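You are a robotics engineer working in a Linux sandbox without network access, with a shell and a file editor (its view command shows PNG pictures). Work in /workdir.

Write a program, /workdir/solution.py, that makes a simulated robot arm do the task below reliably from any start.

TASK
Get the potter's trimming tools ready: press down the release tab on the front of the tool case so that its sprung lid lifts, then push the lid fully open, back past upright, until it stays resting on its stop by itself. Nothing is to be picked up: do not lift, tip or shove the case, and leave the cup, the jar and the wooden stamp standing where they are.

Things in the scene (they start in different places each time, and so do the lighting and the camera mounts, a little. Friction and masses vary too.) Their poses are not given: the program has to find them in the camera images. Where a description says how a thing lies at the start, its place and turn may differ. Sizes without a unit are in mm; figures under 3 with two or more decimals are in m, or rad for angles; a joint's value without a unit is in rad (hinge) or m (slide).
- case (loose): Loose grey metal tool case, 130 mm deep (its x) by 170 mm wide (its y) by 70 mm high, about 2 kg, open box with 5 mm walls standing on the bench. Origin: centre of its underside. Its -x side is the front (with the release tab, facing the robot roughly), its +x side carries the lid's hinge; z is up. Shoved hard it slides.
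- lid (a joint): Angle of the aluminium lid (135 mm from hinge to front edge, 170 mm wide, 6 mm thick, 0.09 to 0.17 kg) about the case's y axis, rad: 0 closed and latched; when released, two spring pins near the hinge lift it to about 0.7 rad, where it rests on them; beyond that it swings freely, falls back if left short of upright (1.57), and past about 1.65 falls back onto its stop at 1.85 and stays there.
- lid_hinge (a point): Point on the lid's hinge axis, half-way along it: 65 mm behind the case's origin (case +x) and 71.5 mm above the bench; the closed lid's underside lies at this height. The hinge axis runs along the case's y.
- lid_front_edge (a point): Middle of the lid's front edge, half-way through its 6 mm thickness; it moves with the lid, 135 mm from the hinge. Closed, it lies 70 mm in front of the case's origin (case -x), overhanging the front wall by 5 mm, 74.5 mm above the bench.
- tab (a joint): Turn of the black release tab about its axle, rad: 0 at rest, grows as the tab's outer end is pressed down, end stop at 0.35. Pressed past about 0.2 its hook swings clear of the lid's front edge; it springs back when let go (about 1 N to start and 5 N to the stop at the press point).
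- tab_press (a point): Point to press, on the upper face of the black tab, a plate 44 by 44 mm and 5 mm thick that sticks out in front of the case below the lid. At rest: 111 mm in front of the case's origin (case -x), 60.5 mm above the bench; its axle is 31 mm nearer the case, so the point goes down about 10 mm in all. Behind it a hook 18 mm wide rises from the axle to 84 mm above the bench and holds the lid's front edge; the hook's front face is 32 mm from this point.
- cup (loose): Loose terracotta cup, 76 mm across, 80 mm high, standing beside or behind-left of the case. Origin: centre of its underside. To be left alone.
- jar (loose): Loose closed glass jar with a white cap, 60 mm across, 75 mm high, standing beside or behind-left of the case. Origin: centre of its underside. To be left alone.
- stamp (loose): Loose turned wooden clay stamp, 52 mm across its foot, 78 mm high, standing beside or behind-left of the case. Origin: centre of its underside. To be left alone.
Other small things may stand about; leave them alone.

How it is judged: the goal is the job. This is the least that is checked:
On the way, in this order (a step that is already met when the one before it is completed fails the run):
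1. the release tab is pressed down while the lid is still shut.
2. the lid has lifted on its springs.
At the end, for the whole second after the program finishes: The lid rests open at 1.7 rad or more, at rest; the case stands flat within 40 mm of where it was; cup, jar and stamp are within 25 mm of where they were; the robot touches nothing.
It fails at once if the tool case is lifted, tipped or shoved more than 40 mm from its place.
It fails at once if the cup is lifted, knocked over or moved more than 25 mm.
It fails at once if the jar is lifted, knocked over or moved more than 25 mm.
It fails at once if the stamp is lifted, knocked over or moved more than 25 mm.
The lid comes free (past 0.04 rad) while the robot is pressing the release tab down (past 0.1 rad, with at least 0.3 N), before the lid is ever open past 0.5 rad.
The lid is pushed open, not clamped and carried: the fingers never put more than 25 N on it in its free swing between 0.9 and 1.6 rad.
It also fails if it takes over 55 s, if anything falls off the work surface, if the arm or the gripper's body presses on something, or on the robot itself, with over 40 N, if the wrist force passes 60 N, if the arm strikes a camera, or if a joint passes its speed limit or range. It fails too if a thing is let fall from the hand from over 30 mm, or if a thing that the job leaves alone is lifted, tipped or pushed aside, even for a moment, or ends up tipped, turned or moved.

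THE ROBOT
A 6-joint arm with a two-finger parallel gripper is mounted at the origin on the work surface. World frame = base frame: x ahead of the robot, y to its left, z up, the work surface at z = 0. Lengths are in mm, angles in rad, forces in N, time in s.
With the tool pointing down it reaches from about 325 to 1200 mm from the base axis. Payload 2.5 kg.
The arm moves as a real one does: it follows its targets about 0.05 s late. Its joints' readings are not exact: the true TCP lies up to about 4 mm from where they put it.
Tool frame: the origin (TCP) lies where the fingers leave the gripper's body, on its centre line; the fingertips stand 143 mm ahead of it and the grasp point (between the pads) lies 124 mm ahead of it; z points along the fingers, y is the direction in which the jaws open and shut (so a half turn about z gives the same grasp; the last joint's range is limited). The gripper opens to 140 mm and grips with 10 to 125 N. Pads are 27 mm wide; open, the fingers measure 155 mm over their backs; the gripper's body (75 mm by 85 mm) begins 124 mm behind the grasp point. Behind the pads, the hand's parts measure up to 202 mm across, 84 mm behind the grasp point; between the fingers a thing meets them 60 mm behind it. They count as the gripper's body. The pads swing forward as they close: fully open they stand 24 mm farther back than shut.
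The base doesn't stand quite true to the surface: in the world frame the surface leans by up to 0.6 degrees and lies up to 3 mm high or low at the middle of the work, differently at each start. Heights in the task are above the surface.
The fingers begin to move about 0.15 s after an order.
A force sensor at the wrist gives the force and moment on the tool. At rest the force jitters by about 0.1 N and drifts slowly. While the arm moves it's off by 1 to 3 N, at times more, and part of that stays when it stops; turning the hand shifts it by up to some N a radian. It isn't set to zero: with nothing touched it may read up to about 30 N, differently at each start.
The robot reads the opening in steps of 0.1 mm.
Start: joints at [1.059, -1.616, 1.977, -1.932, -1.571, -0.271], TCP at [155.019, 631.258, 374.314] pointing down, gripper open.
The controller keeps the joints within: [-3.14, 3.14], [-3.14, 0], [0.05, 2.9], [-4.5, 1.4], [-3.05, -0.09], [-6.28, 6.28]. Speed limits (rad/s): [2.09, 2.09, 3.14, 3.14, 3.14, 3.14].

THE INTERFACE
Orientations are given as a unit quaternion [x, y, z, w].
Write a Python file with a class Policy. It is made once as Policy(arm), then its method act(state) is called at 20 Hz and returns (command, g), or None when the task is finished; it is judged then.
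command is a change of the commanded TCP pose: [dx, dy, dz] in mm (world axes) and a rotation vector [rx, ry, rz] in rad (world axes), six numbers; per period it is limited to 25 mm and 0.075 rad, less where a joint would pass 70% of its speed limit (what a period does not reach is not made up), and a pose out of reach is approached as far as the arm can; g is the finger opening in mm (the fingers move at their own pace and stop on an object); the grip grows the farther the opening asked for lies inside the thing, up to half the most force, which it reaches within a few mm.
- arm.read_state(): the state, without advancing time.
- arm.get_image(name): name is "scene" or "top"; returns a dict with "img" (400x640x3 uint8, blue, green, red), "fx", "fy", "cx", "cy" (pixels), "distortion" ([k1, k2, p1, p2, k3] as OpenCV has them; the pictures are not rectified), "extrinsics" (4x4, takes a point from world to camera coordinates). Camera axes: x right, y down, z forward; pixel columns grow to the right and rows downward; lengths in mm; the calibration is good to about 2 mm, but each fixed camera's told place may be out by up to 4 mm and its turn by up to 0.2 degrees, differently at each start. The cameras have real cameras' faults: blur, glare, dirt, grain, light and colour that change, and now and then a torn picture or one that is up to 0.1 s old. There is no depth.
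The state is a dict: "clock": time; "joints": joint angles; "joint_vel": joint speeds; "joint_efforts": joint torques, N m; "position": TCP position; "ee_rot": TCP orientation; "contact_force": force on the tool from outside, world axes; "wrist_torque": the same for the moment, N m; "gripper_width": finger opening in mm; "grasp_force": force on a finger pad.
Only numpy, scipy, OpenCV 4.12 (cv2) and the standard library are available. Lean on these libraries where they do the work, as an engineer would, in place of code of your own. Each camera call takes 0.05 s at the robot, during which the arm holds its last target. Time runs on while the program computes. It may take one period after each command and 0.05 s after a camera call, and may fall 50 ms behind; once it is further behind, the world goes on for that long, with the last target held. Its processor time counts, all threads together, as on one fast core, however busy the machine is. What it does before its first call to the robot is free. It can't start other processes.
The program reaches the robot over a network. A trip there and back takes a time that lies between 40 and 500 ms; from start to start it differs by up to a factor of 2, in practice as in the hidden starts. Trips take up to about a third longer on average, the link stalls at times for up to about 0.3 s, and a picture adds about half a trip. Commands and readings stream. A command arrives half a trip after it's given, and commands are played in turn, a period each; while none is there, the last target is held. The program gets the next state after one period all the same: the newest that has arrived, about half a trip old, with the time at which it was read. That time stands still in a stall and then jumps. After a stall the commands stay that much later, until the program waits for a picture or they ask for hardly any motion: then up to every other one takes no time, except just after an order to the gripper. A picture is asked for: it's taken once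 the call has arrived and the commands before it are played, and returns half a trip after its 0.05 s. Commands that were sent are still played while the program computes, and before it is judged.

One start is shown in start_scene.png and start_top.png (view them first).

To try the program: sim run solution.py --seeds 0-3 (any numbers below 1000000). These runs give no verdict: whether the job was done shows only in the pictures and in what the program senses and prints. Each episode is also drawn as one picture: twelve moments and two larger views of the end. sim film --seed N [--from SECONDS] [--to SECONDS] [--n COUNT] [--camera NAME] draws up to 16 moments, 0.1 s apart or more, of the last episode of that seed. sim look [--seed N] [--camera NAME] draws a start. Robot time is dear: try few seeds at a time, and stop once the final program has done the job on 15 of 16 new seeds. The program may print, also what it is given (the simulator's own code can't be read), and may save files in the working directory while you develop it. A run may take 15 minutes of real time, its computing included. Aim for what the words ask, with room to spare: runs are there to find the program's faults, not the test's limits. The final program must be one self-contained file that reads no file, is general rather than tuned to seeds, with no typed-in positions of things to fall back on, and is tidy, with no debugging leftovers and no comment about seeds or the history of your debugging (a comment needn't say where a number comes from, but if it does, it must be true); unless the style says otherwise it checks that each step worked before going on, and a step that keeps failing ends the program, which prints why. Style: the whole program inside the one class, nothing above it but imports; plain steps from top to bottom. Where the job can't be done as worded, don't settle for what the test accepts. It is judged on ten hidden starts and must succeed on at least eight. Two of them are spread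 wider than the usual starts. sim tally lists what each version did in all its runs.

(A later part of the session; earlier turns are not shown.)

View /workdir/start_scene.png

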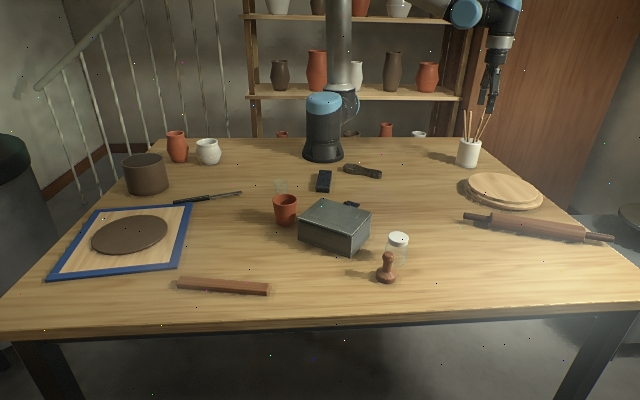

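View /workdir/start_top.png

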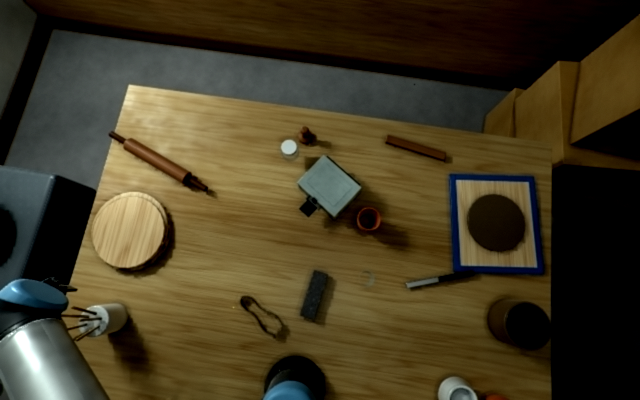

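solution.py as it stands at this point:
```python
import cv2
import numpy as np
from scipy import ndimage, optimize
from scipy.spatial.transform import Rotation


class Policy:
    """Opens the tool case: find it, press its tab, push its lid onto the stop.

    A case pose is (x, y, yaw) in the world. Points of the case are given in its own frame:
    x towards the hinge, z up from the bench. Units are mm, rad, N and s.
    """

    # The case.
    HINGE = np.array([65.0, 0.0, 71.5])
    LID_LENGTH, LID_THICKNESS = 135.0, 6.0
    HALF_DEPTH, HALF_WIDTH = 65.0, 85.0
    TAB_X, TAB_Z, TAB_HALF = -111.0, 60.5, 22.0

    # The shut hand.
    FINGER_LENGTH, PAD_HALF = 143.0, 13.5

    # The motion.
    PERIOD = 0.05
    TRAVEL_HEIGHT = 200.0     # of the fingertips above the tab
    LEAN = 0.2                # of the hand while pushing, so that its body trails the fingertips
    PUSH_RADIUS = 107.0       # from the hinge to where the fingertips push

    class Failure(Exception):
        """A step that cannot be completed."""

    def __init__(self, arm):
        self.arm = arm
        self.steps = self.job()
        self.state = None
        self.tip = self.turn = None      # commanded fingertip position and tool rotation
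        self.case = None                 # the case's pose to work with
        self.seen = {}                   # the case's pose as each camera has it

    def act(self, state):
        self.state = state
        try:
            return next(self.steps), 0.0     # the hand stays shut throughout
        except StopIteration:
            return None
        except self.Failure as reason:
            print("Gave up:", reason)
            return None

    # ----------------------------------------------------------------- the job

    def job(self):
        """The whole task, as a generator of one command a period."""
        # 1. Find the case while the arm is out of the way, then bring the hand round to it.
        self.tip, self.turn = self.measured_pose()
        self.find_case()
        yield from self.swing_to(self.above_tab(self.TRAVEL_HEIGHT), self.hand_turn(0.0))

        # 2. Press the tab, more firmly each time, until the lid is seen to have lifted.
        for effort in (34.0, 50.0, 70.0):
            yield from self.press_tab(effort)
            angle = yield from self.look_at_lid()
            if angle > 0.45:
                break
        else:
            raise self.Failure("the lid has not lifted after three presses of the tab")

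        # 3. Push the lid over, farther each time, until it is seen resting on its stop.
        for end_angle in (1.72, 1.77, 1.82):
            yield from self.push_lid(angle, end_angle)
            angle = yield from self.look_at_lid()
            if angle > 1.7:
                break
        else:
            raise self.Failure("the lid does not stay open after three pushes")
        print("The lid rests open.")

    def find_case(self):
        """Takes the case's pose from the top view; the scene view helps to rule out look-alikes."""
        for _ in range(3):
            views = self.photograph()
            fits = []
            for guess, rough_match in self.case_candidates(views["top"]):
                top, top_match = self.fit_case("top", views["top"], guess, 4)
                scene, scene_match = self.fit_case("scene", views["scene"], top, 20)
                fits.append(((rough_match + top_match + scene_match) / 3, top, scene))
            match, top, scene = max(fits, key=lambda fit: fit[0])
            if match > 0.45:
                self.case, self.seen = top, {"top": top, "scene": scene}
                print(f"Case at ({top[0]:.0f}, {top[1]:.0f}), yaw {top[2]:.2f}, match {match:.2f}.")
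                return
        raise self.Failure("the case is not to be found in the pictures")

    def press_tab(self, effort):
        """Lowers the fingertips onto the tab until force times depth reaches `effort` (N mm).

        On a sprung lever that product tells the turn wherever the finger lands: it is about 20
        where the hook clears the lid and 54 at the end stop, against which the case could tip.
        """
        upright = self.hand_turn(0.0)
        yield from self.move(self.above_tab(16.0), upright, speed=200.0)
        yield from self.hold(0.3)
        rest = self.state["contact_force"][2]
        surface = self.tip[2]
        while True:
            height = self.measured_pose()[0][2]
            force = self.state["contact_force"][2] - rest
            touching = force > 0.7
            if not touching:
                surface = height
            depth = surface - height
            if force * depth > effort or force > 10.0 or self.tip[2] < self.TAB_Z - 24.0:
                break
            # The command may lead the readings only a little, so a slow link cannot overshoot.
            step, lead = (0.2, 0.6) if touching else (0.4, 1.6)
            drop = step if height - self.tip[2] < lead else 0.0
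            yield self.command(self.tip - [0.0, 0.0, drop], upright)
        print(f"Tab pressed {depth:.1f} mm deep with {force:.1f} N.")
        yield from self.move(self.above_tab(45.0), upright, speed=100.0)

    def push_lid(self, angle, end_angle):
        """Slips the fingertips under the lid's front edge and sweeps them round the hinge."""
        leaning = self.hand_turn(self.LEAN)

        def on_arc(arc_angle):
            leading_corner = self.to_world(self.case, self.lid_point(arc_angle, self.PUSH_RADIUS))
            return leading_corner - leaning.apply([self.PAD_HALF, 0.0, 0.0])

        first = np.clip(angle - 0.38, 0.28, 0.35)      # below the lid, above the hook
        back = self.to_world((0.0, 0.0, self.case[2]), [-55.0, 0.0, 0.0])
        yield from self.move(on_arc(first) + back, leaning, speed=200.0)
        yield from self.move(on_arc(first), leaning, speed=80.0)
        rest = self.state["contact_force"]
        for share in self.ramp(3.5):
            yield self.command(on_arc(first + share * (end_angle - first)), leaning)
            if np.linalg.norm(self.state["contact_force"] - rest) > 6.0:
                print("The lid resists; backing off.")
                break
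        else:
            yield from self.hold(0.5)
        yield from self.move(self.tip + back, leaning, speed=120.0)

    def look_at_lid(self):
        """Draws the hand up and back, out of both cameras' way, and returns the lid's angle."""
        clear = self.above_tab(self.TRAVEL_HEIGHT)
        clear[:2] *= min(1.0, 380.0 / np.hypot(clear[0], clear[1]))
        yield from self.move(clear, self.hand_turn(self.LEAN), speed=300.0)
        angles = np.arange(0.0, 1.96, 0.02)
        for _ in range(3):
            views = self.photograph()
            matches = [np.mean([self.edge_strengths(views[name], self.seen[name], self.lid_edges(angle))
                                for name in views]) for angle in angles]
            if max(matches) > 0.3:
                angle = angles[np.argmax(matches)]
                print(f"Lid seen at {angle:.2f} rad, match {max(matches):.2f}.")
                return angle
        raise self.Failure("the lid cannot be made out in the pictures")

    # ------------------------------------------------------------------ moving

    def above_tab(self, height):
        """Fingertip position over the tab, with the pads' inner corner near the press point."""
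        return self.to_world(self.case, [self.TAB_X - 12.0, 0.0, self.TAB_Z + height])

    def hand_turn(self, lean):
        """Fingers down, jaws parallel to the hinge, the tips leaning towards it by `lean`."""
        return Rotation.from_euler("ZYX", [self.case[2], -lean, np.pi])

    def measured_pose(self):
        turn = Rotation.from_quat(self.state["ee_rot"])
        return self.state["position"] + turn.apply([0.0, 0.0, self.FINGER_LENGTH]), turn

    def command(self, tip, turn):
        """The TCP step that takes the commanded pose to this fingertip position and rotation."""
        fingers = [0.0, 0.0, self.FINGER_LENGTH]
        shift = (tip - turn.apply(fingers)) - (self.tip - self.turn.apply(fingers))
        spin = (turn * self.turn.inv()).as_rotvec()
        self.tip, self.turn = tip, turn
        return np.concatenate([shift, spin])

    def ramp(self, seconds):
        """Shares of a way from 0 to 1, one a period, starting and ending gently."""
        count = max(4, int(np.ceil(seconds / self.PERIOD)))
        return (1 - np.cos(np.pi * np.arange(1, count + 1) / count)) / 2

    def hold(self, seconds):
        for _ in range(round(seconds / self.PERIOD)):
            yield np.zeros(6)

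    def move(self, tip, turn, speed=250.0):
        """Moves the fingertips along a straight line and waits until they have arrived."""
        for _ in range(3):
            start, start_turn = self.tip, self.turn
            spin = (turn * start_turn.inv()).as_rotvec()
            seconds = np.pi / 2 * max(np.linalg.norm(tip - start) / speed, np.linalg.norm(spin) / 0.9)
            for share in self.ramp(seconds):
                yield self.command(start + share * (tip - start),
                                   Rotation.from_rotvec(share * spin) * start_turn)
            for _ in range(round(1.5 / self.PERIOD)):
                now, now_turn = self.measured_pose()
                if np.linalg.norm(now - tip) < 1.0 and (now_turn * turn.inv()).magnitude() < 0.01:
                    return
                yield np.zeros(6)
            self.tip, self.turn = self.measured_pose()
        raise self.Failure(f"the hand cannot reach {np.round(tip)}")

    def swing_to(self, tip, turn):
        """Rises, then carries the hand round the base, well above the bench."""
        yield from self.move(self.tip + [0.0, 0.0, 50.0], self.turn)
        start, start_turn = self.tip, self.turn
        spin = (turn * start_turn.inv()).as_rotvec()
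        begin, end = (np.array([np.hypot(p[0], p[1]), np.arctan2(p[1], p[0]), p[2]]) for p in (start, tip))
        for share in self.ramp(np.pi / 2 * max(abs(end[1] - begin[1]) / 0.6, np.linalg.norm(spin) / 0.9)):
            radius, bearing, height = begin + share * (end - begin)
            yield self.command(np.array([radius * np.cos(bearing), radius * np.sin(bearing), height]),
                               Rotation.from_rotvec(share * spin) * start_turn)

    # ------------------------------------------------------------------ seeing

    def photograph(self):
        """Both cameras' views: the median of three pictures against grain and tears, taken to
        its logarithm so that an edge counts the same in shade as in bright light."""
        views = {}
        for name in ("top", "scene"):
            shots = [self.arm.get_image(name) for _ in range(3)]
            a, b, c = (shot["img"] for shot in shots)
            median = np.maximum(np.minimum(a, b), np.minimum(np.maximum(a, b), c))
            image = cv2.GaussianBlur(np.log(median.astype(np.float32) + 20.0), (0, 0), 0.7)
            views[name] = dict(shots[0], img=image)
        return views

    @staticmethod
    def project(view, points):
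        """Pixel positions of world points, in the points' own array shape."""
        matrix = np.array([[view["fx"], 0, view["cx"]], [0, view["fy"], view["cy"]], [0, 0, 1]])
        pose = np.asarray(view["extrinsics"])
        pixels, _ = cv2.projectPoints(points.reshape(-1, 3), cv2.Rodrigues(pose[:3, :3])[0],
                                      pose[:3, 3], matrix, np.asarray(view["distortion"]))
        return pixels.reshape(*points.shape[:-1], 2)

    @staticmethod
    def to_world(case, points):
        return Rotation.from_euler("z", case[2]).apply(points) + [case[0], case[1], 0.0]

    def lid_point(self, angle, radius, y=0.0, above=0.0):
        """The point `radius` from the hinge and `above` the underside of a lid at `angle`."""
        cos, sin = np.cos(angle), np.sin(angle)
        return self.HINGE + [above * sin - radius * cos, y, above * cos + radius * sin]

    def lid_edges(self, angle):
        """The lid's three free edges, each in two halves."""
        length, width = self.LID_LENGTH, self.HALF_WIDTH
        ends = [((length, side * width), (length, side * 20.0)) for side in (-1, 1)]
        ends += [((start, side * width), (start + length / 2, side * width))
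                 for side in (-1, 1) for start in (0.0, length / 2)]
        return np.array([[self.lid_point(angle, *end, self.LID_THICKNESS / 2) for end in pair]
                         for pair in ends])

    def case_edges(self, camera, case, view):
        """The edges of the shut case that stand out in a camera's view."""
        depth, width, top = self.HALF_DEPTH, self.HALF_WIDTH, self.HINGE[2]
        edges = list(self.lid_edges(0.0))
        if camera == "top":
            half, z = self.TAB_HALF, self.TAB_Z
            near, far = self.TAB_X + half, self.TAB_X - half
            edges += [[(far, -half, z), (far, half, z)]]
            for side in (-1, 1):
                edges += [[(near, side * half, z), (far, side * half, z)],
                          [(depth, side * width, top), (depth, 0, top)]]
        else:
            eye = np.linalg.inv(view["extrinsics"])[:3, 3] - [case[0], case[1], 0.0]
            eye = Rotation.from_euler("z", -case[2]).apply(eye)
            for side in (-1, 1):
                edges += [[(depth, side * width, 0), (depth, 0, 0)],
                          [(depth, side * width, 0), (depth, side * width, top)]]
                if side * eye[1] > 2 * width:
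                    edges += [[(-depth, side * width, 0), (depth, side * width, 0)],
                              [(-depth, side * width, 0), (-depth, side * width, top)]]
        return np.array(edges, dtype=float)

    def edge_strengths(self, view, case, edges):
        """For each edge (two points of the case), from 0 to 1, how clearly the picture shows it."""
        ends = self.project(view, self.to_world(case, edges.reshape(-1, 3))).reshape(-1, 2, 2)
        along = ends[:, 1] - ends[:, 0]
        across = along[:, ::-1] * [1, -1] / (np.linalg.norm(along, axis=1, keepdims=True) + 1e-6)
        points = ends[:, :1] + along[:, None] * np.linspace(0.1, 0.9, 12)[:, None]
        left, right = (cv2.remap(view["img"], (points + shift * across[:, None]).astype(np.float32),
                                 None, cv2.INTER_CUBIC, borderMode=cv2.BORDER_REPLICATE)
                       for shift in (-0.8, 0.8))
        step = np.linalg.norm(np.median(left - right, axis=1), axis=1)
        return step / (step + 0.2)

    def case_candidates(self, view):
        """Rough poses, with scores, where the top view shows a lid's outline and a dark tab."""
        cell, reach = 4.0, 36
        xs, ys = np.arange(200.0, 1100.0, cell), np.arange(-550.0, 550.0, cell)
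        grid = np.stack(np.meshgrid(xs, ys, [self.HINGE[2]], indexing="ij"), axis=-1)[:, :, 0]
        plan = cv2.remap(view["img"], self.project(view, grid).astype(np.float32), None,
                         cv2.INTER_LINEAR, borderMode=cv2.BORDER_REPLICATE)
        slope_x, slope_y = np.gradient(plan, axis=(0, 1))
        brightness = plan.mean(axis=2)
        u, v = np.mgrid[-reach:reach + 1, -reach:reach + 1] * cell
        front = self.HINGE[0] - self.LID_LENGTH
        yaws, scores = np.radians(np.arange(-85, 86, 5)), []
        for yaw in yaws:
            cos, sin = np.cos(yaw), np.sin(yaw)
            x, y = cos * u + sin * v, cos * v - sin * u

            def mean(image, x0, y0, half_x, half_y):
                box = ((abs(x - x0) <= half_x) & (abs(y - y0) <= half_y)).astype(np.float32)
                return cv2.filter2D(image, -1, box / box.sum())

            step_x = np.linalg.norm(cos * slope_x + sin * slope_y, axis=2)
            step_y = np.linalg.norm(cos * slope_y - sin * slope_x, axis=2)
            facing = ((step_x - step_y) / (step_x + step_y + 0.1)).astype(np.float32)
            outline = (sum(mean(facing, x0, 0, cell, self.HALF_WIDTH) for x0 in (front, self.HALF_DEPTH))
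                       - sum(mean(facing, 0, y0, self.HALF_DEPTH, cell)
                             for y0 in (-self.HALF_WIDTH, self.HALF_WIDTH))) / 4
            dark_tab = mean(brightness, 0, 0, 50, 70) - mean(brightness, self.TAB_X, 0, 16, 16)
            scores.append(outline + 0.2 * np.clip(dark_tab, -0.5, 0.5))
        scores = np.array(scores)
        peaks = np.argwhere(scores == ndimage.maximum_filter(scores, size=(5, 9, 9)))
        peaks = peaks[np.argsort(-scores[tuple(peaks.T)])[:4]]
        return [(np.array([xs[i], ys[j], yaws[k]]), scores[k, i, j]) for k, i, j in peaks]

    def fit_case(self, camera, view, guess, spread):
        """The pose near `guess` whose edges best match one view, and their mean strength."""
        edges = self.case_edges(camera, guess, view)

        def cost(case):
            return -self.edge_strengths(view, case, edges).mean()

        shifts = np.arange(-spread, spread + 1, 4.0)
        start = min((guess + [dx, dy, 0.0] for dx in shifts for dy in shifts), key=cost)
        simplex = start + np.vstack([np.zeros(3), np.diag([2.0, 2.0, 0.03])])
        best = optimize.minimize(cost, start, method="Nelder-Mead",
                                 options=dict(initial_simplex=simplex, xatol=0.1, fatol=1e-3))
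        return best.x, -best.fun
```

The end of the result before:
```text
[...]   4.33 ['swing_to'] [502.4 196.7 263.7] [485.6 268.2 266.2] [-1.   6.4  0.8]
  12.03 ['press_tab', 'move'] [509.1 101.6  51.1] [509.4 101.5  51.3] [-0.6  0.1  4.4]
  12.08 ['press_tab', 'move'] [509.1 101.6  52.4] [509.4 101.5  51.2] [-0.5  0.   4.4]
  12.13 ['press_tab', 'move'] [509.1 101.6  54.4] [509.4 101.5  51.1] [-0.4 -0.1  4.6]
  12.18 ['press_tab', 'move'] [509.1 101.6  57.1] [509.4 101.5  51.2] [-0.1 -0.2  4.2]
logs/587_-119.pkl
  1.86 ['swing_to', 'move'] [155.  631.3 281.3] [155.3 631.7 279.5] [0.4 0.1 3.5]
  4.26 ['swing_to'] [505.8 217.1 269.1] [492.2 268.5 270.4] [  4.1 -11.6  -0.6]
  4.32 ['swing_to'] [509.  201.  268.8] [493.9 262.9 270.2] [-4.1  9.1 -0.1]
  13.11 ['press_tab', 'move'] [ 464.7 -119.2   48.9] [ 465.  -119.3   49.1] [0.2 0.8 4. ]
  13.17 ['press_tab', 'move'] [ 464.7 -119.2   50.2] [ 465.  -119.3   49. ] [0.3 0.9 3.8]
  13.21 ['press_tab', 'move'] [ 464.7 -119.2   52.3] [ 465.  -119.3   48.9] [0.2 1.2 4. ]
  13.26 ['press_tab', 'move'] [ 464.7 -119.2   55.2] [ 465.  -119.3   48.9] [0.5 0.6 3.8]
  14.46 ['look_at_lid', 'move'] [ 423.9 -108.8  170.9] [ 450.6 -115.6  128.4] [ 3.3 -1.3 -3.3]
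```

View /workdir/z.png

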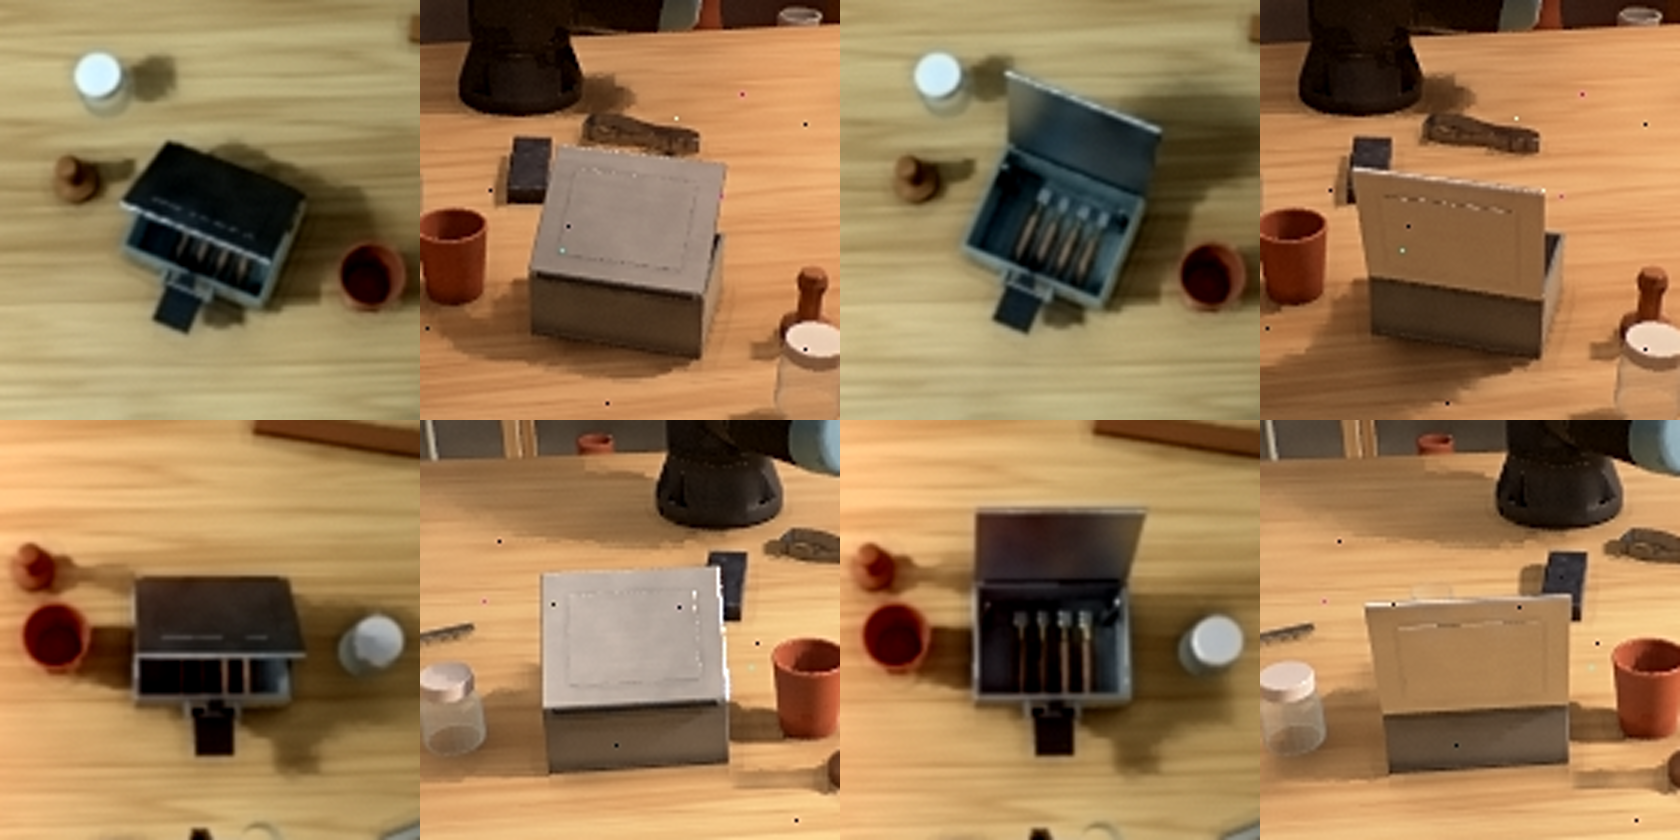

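```bash
cd /workdir; cat > cv2_.py <<'E'
import pickle,sys,numpy as np,cv2
from solution import Policy
class A:
    def __init__(s,sh): s.sh=list(sh)
    def get_image(s,n): return s.sh.pop(0)[1]
an=np.arange(0,1.96,.02)
for f in sys.argv[1:]:
  L=pickle.load(open(f,'rb'));p=Policy(A(L['shots']));V0=p.photograph();print(f)
  while p.arm.sh:
    V=p.photograph();Dv={n:dict(V[n],img=V[n]['img']-V0[n]['img']) for n in V};o=[]
    for W in (V,Dv):
      m=np.array([np.mean([p.edge_strengths(W[n],L['seen'][n],p.lid_edges(a)) for n in V]) for a in an])
      o.append(' '.join('%.2f:%.2f'%(an[k][m[k].argmax()],m[k].max()) for k in (an<.05,(an>.5)&(an<1),(an>=1)&(an<1.6),an>=1.6)))
    print('   ',*o,sep='   |   ')
E
python3 cv2_.py logs/*
```

```text
logs/506_148.pkl
      |   0.04:0.38 0.68:0.65 1.46:0.29 1.60:0.25   |   0.02:0.70 0.68:0.69 1.00:0.35 1.62:0.17
      |   0.00:0.45 0.52:0.30 1.58:0.33 1.86:0.68   |   0.02:0.70 0.52:0.35 1.58:0.38 1.86:0.69
logs/534_147.pkl
      |   0.00:0.42 0.70:0.68 1.00:0.29 1.62:0.14   |   0.00:0.70 0.70:0.64 1.04:0.27 1.92:0.05
      |   0.00:0.49 0.94:0.34 1.58:0.33 1.84:0.72   |   0.02:0.70 0.56:0.29 1.58:0.35 1.84:0.71
logs/545_121.pkl
      |   0.02:0.45 0.74:0.66 1.34:0.38 1.60:0.14   |   0.00:0.78 0.74:0.77 1.00:0.40 1.60:0.11
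      |   0.02:0.48 0.56:0.31 1.56:0.37 1.84:0.69   |   0.02:0.74 0.54:0.30 1.32:0.35 1.84:0.68
logs/561_18.pkl
      |   0.00:0.44 0.70:0.73 1.00:0.32 1.80:0.10   |   0.02:0.73 0.70:0.71 1.34:0.29 1.60:0.10
      |   0.00:0.52 0.54:0.45 1.34:0.38 1.84:0.65   |   0.02:0.75 0.52:0.38 1.34:0.32 1.84:0.65
logs/587_-119.pkl
      |   0.04:0.46 0.68:0.70 1.12:0.50 1.62:0.22   |   0.00:0.75 0.68:0.73 1.00:0.46 1.72:0.18
      |   0.02:0.43 0.68:0.33 1.16:0.39 1.82:0.64   |   0.00:0.67 0.94:0.35 1.16:0.40 1.82:0.66
logs/620_49.pkl
      |   0.00:0.42 0.74:0.71 1.00:0.44 1.60:0.23   |   0.00:0.69 0.74:0.69 1.32:0.47 1.60:0.14
      |   0.00:0.51 0.94:0.44 1.00:0.37 1.88:0.54   |   0.00:0.71 0.58:0.33 1.34:0.34 1.88:0.59
logs/630_-39.pkl
      |   0.00:0.35 0.74:0.60 1.30:0.42 1.64:0.16   |   0.04:0.64 0.74:0.69 1.26:0.43 1.90:0.14
      |   0.02:0.44 0.52:0.32 1.24:0.33 1.86:0.56   |   0.04:0.60 0.92:0.28 1.54:0.30 1.86:0.57
logs/631_70.pkl
      |   0.00:0.63 0.84:0.25 1.32:0.50 1.94:0.15   |   0.00:0.15 0.52:0.04 1.34:0.06 1.94:0.03
      |   0.00:0.43 0.66:0.73 1.36:0.52 1.94:0.14   |   0.02:0.67 0.68:0.71 1.34:0.40 1.94:0.08
      |   0.00:0.43 0.66:0.73 1.36:0.52 1.94:0.14   |   0.02:0.67 0.68:0.70 1.34:0.40 1.94:0.08
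      |   0.00:0.51 0.80:0.35 1.34:0.47 1.82:0.68   |   0.02:0.60 0.52:0.30 1.34:0.36 1.82:0.66
```

```bash
cd /workdir; python3 - <<'E'
s=open('solution.py').read()
def rep(a,b):
    global s
    assert s.count(a)==1,a
    s=s.replace(a,b)
i=s.index("        angles = np.arange(0.0, 1.96");j=s.index("    # ------------------------------------------------------------------ moving")
s=s[:i]+'''        # Only what has changed since the lid was shut is searched, so the case's own edges cancel.
        changes = {name: dict(view, img=view["img"] - self.shut_views[name]["img"])
                   for name, view in self.photograph().items()}
        angles = np.arange(0.5, 1.96, 0.02)
        matches = [np.mean([self.edge_strengths(change, self.seen[name], self.lid_edges(angle))
                            for name, change in changes.items()]) for angle in angles]
        angle = angles[np.argmax(matches)] if max(matches) > 0.3 else 0.0
        print(f"Lid seen at {angle:.2f} rad, match {max(matches):.2f}.")
        return angle

'''+s[j:]
rep("and returns the lid's angle.\"\"\"","and returns the lid's angle,\n        or 0 if no raised lid is seen.\"\"\"")
rep('''as each camera has it
''','''as each camera has it
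        self.shut_views = {}             # each camera's view of the shut case
''')
rep('''"scene": scene}
''','''"scene": scene}
                self.shut_views = views
''')
rep("if angle > 0.45:","if angle > 0.0:")
rep("def move(self, tip, turn, speed=250.0)","def move(self, tip, turn, speed)")
rep("[0.0, 0.0, 50.0], self.turn)","[0.0, 0.0, 50.0], self.turn, speed=150.0)")
rep("so a slow link cannot overshoot","which limits overshoot on a slow link")
open('solution.py','w').write(s)
E
sim run solution.py --seeds 200-207 | grep -v drawn
```

```text
seed 200: ran (27.04 s, 0.78 s of it while the program computed)
  peaks (forces smoothed over 0.04 s; joint_speed as a share of its limit): {'wrist_N': 4.09, 'joint_speed': 0.41}
  printed:
    Case at (645, -64), yaw -0.27, match 0.69.
    Tab pressed 9.0 mm deep with 3.9 N.
    Lid seen at 0.74 rad, match 0.70.
    Lid seen at 1.84 rad, match 0.72.
    The lid rests open.
seed 201: ran (27.41 s, 0.79 s of it while the program computed)
  peaks (forces smoothed over 0.04 s; joint_speed as a share of its limit): {'wrist_N': 4.35, 'joint_speed': 0.41}
  printed:
    Case at (616, -30), yaw 0.05, match 0.68.
    Tab pressed 8.4 mm deep with 4.3 N.
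    Lid seen at 0.68 rad, match 0.62.
    Lid seen at 1.80 rad, match 0.61.
    The lid rests open.
seed 202: ran (27.69 s, 0.78 s of it while the program computed)
  peaks (forces smoothed over 0.04 s; joint_speed as a share of its limit): {'wrist_N': 4.55, 'joint_speed': 0.4}
  printed:
    Case at (570, -131), yaw -0.02, match 0.74.
    Tab pressed 7.6 mm deep with 4.6 N.
    Lid seen at 0.66 rad, match 0.74.
    Lid seen at 1.82 rad, match 0.62.
    The lid rests open.
seed 203: ran (26.61 s, 0.78 s of it while the program computed)
  peaks (forces smoothed over 0.04 s; joint_speed as a share of its limit): {'wrist_N': 6.21, 'joint_speed': 0.33}
  printed:
    Case at (536, 80), yaw -0.38, match 0.65.
    Tab pressed 8.9 mm deep with 3.8 N.
    Lid seen at 0.66 rad, match 0.62.
    Lid seen at 1.80 rad, match 0.63.
    The lid rests open.
seed 204: ran (24.76 s, 0.8 s of it while the program computed)
  peaks (forces smoothed over 0.04 s; joint_speed as a share of its limit): {'wrist_N': 4.68, 'joint_speed': 0.39}
  printed:
    Case at (585, 109), yaw -0.01, match 0.64.
    Tab pressed 7.5 mm deep with 4.8 N.
    Lid seen at 0.68 rad, match 0.62.
    Lid seen at 1.88 rad, match 0.53.
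    The lid rests open.
seed 205: ran (26.49 s, 0.78 s of it while the program computed)
  peaks (forces smoothed over 0.04 s; joint_speed as a share of its limit): {'wrist_N': 4.9, 'joint_speed': 0.36}
  printed:
    Case at (534, -105), yaw -0.29, match 0.68.
    Tab pressed 8.5 mm deep with 4.2 N.
    Lid seen at 0.66 rad, match 0.77.
    Lid seen at 1.80 rad, match 0.59.
    The lid rests open.
seed 206: ran (27.42 s, 0.78 s of it while the program computed)
  peaks (forces smoothed over 0.04 s; joint_speed as a share of its limit): {'wrist_N': 7.5, 'joint_speed': 0.42}
  printed:
    Case at (632, -84), yaw -0.38, match 0.72.
    Tab pressed 8.4 mm deep with 4.1 N.
    Lid seen at 0.66 rad, match 0.73.
    Lid seen at 1.86 rad, match 0.57.
    The lid rests open.
seed 207: ran (25.91 s, 0.77 s of it while the program computed)
  peaks (forces smoothed over 0.04 s; joint_speed as a share of its limit): {'wrist_N': 6.97, 'joint_speed': 0.39}
  printed:
    Case at (578, -9), yaw 0.38, match 0.67.
    Tab pressed 8.6 mm deep with 4.2 N.
    Lid seen at 0.68 rad, match 0.71.
    Lid seen at 1.84 rad, match 0.63.
    The lid rests open.
8 run
```

```bash
cd /workdir; sim run solution.py --seeds 208-215 | grep -v drawn; python3 - <<'E'
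import cv2,glob,numpy as np
T=[]
for s in range(200,216):
    im=cv2.imread(glob.glob(f'pics/film_*_{s}.png')[0])
    a=cv2.resize(im[70:170,85:225],(280,200),interpolation=cv2.INTER_CUBIC); b=im[675+140:675+340,600+170:600+450]; c=im[675+130:675+330,170:430]
    t=np.hstack([a,b,c]);cv2.putText(t,str(s),(3,16),0,.6,(0,0,255),2);T.append(t)
cv2.imwrite('z.png',np.vstack([np.hstack(T[i:i+2]) for i in range(0,16,2)]))
E
sim tally
```

View /workdir/z.png

```text
seed 208: ran (27.5 s, 0.81 s of it while the program computed)
  peaks (forces smoothed over 0.04 s; joint_speed as a share of its limit): {'wrist_N': 4.47, 'joint_speed': 0.42}
  printed:
    Case at (647, -30), yaw -0.02, match 0.65.
    Tab pressed 8.8 mm deep with 3.9 N.
    Lid seen at 0.68 rad, match 0.70.
    Lid seen at 1.82 rad, match 0.65.
    The lid rests open.
seed 209: ran (27.23 s, 0.79 s of it while the program computed)
  peaks (forces smoothed over 0.04 s; joint_speed as a share of its limit): {'wrist_N': 4.45, 'joint_speed': 0.42}
  printed:
    Case at (619, 79), yaw -0.06, match 0.62.
    Tab pressed 7.9 mm deep with 4.6 N.
    Lid seen at 0.66 rad, match 0.64.
    Lid seen at 1.88 rad, match 0.59.
    The lid rests open.
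seed 210: ran (25.36 s, 0.82 s of it while the program computed)
  peaks (forces smoothed over 0.04 s; joint_speed as a share of its limit): {'wrist_N': 4.6, 'joint_speed': 0.34}
  printed:
    Case at (527, 2), yaw -0.31, match 0.70.
    Tab pressed 8.0 mm deep with 4.4 N.
    Lid seen at 0.66 rad, match 0.73.
    Lid seen at 1.80 rad, match 0.63.
    The lid rests open.
seed 211: ran (29.62 s, 0.81 s of it while the program computed)
  peaks (forces smoothed over 0.04 s; joint_speed as a share of its limit): {'wrist_N': 4.12, 'joint_speed': 0.4}
  printed:
    Case at (588, -117), yaw 0.20, match 0.67.
    Tab pressed 9.2 mm deep with 3.7 N.
    Lid seen at 0.70 rad, match 0.74.
    Lid seen at 1.82 rad, match 0.68.
    The lid rests open.
seed 212: ran (26.36 s, 0.82 s of it while the program computed)
  peaks (forces smoothed over 0.04 s; joint_speed as a share of its limit): {'wrist_N': 4.99, 'joint_speed': 0.36}
  printed:
    Case at (541, -110), yaw 0.06, match 0.68.
    Tab pressed 8.2 mm deep with 4.3 N.
    Lid seen at 0.68 rad, match 0.72.
    Lid seen at 1.80 rad, match 0.74.
    The lid rests open.
seed 213: ran (26.17 s, 0.77 s of it while the program computed)
  peaks (forces smoothed over 0.04 s; joint_speed as a share of its limit): {'wrist_N': 5.95, 'joint_speed': 0.35}
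  printed:
    Case at (527, 16), yaw 0.24, match 0.73.
    Tab pressed 8.7 mm deep with 4.0 N.
    Lid seen at 0.68 rad, match 0.81.
    Lid seen at 1.82 rad, match 0.76.
    The lid rests open.
seed 214: ran (26.52 s, 0.82 s of it while the program computed)
  peaks (forces smoothed over 0.04 s; joint_speed as a share of its limit): {'wrist_N': 6.92, 'joint_speed': 0.38}
  printed:
    Case at (572, 65), yaw 0.65, match 0.70.
    Tab pressed 8.7 mm deep with 3.9 N.
    Lid seen at 0.68 rad, match 0.77.
    Lid seen at 1.82 rad, match 0.72.
    The lid rests open.
seed 215: ran (26.35 s, 0.78 s of it while the program computed)
  peaks (forces smoothed over 0.04 s; joint_speed as a share of its limit): {'wrist_N': 5.13, 'joint_speed': 0.36}
  printed:
    Case at (504, -179), yaw -0.18, match 0.70.
    Tab pressed 7.9 mm deep with 4.4 N.
    Lid seen at 0.68 rad, match 0.74.
    Lid seen at 1.90 rad, match 0.62.
    The lid rests open.
8 run
version 1, probe.py: 2 runs, on seeds 0-1; peak wrist force 0 N, highest fall 0 mm, largest shift of a thing to be left alone 0 mm
version 2, probe.py: 22 runs, on seeds 2-23; peak wrist force 0 N, highest fall 0 mm, largest shift of a thing to be left alone 0 mm
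version 3, dev.py: 1 runs, on seeds 3; peak wrist force 14 N, highest fall 0 mm, largest shift of a thing to be left alone 0 mm
version 4, dev.py: 5 runs, on seeds 0-1,7-9; peak wrist force 7 N, highest fall 0 mm, largest shift of a thing to be left alone 0 mm
version 5, dev_retry.py: 1 runs, on seeds 12; peak wrist force 5 N, highest fall 0 mm, largest shift of a thing to be left alone 0 mm
version 6, solution.py: 4 runs, on seeds 100-103; peak wrist force 8 N, highest fall 0 mm, largest shift of a thing to be left alone 0 mm
version 7, dev.py: 2 runs, on seeds 102-103; peak wrist force 8 N, highest fall 0 mm, largest shift of a thing to be left alone 0 mm
version 8, solution.py as it stands: 16 runs, on seeds 200-215; peak wrist force 8 N, highest fall 0 mm, largest shift of a thing to be left alone 0 mm
```

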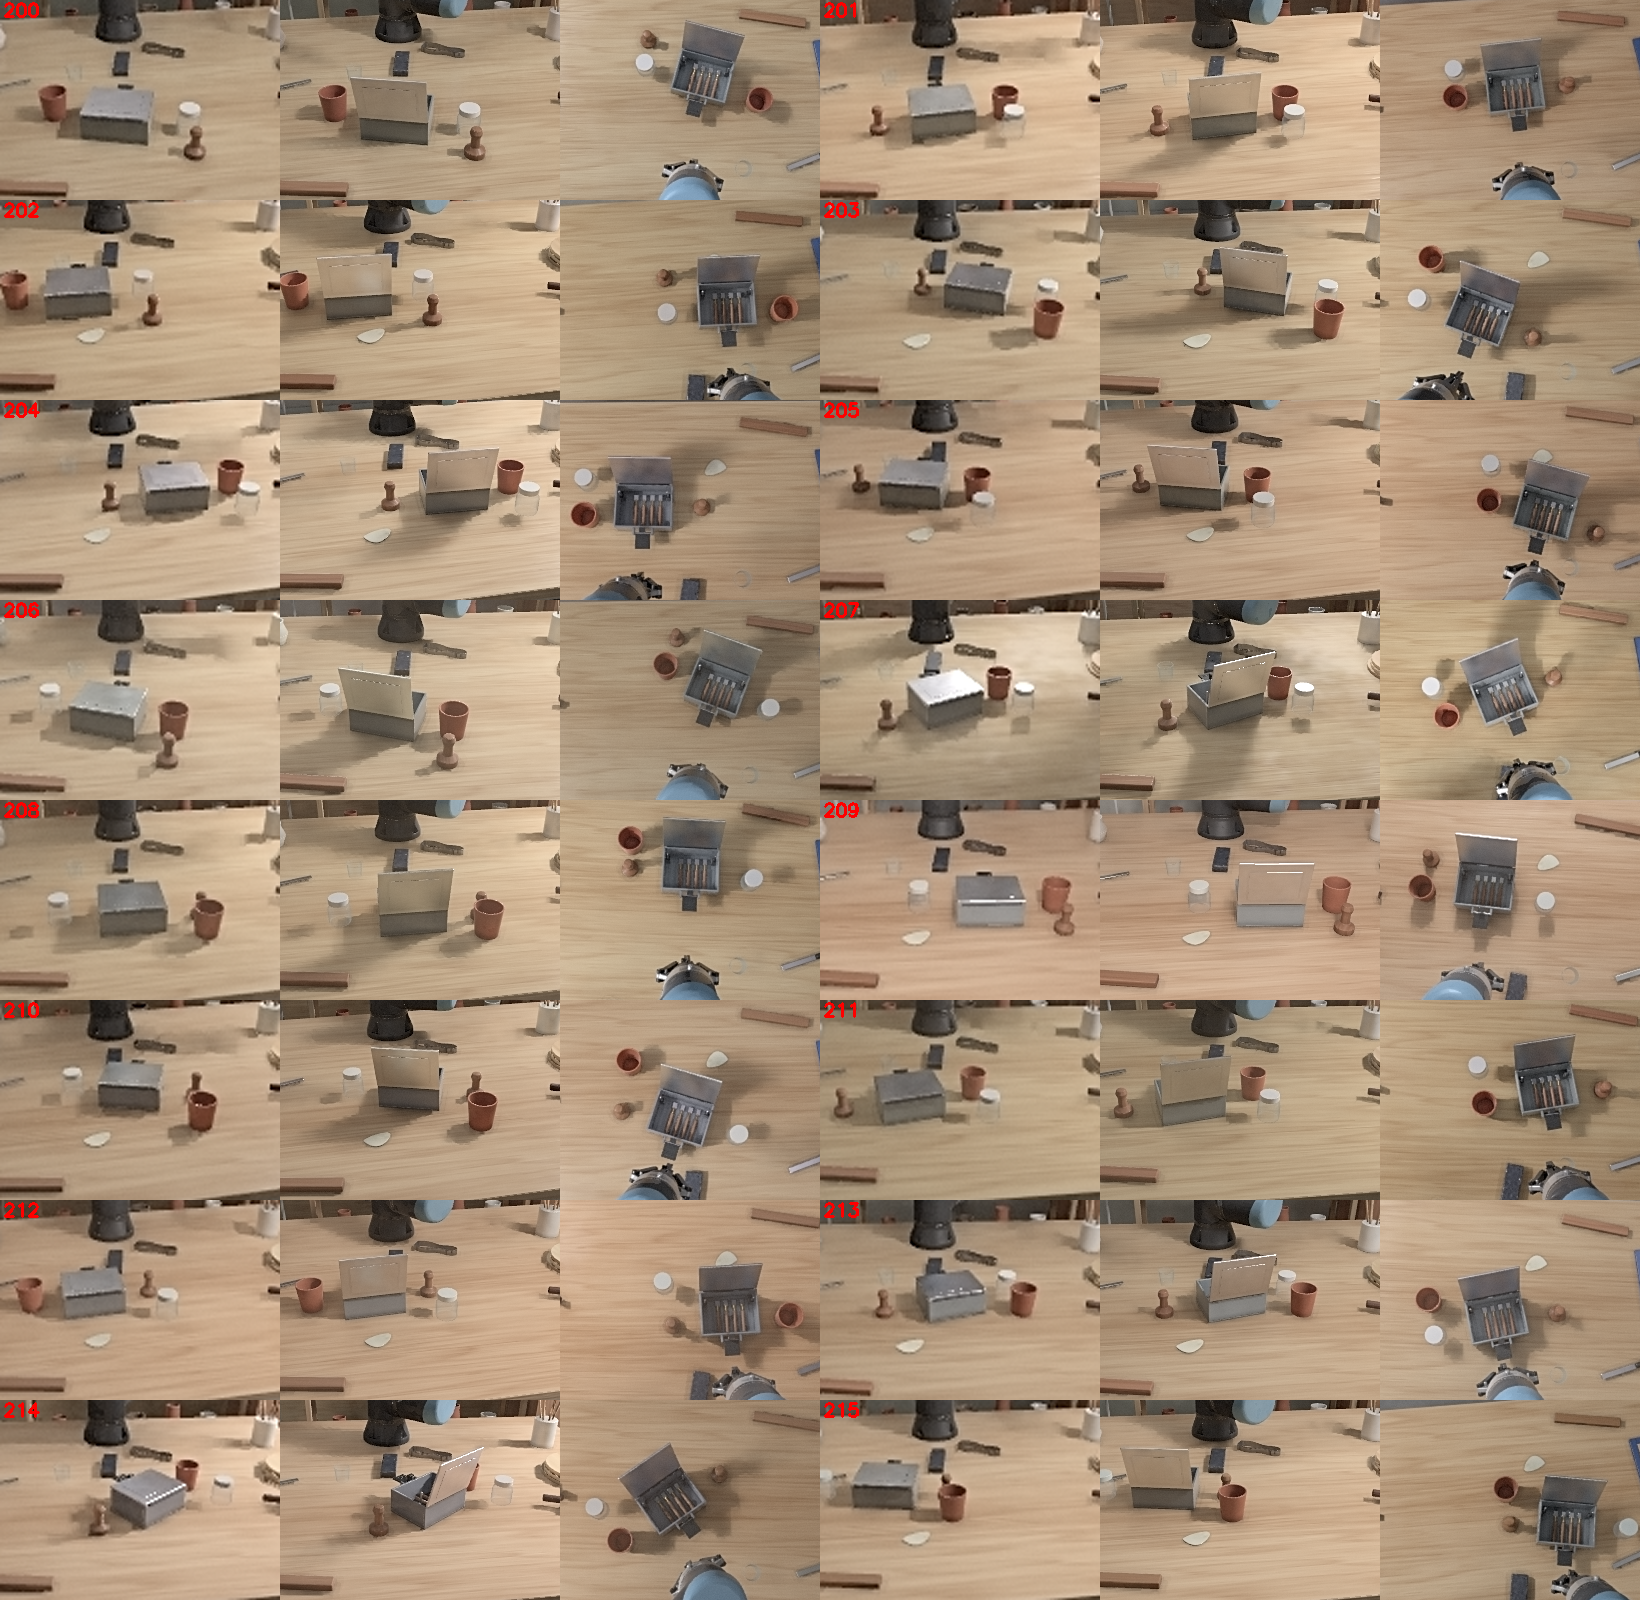

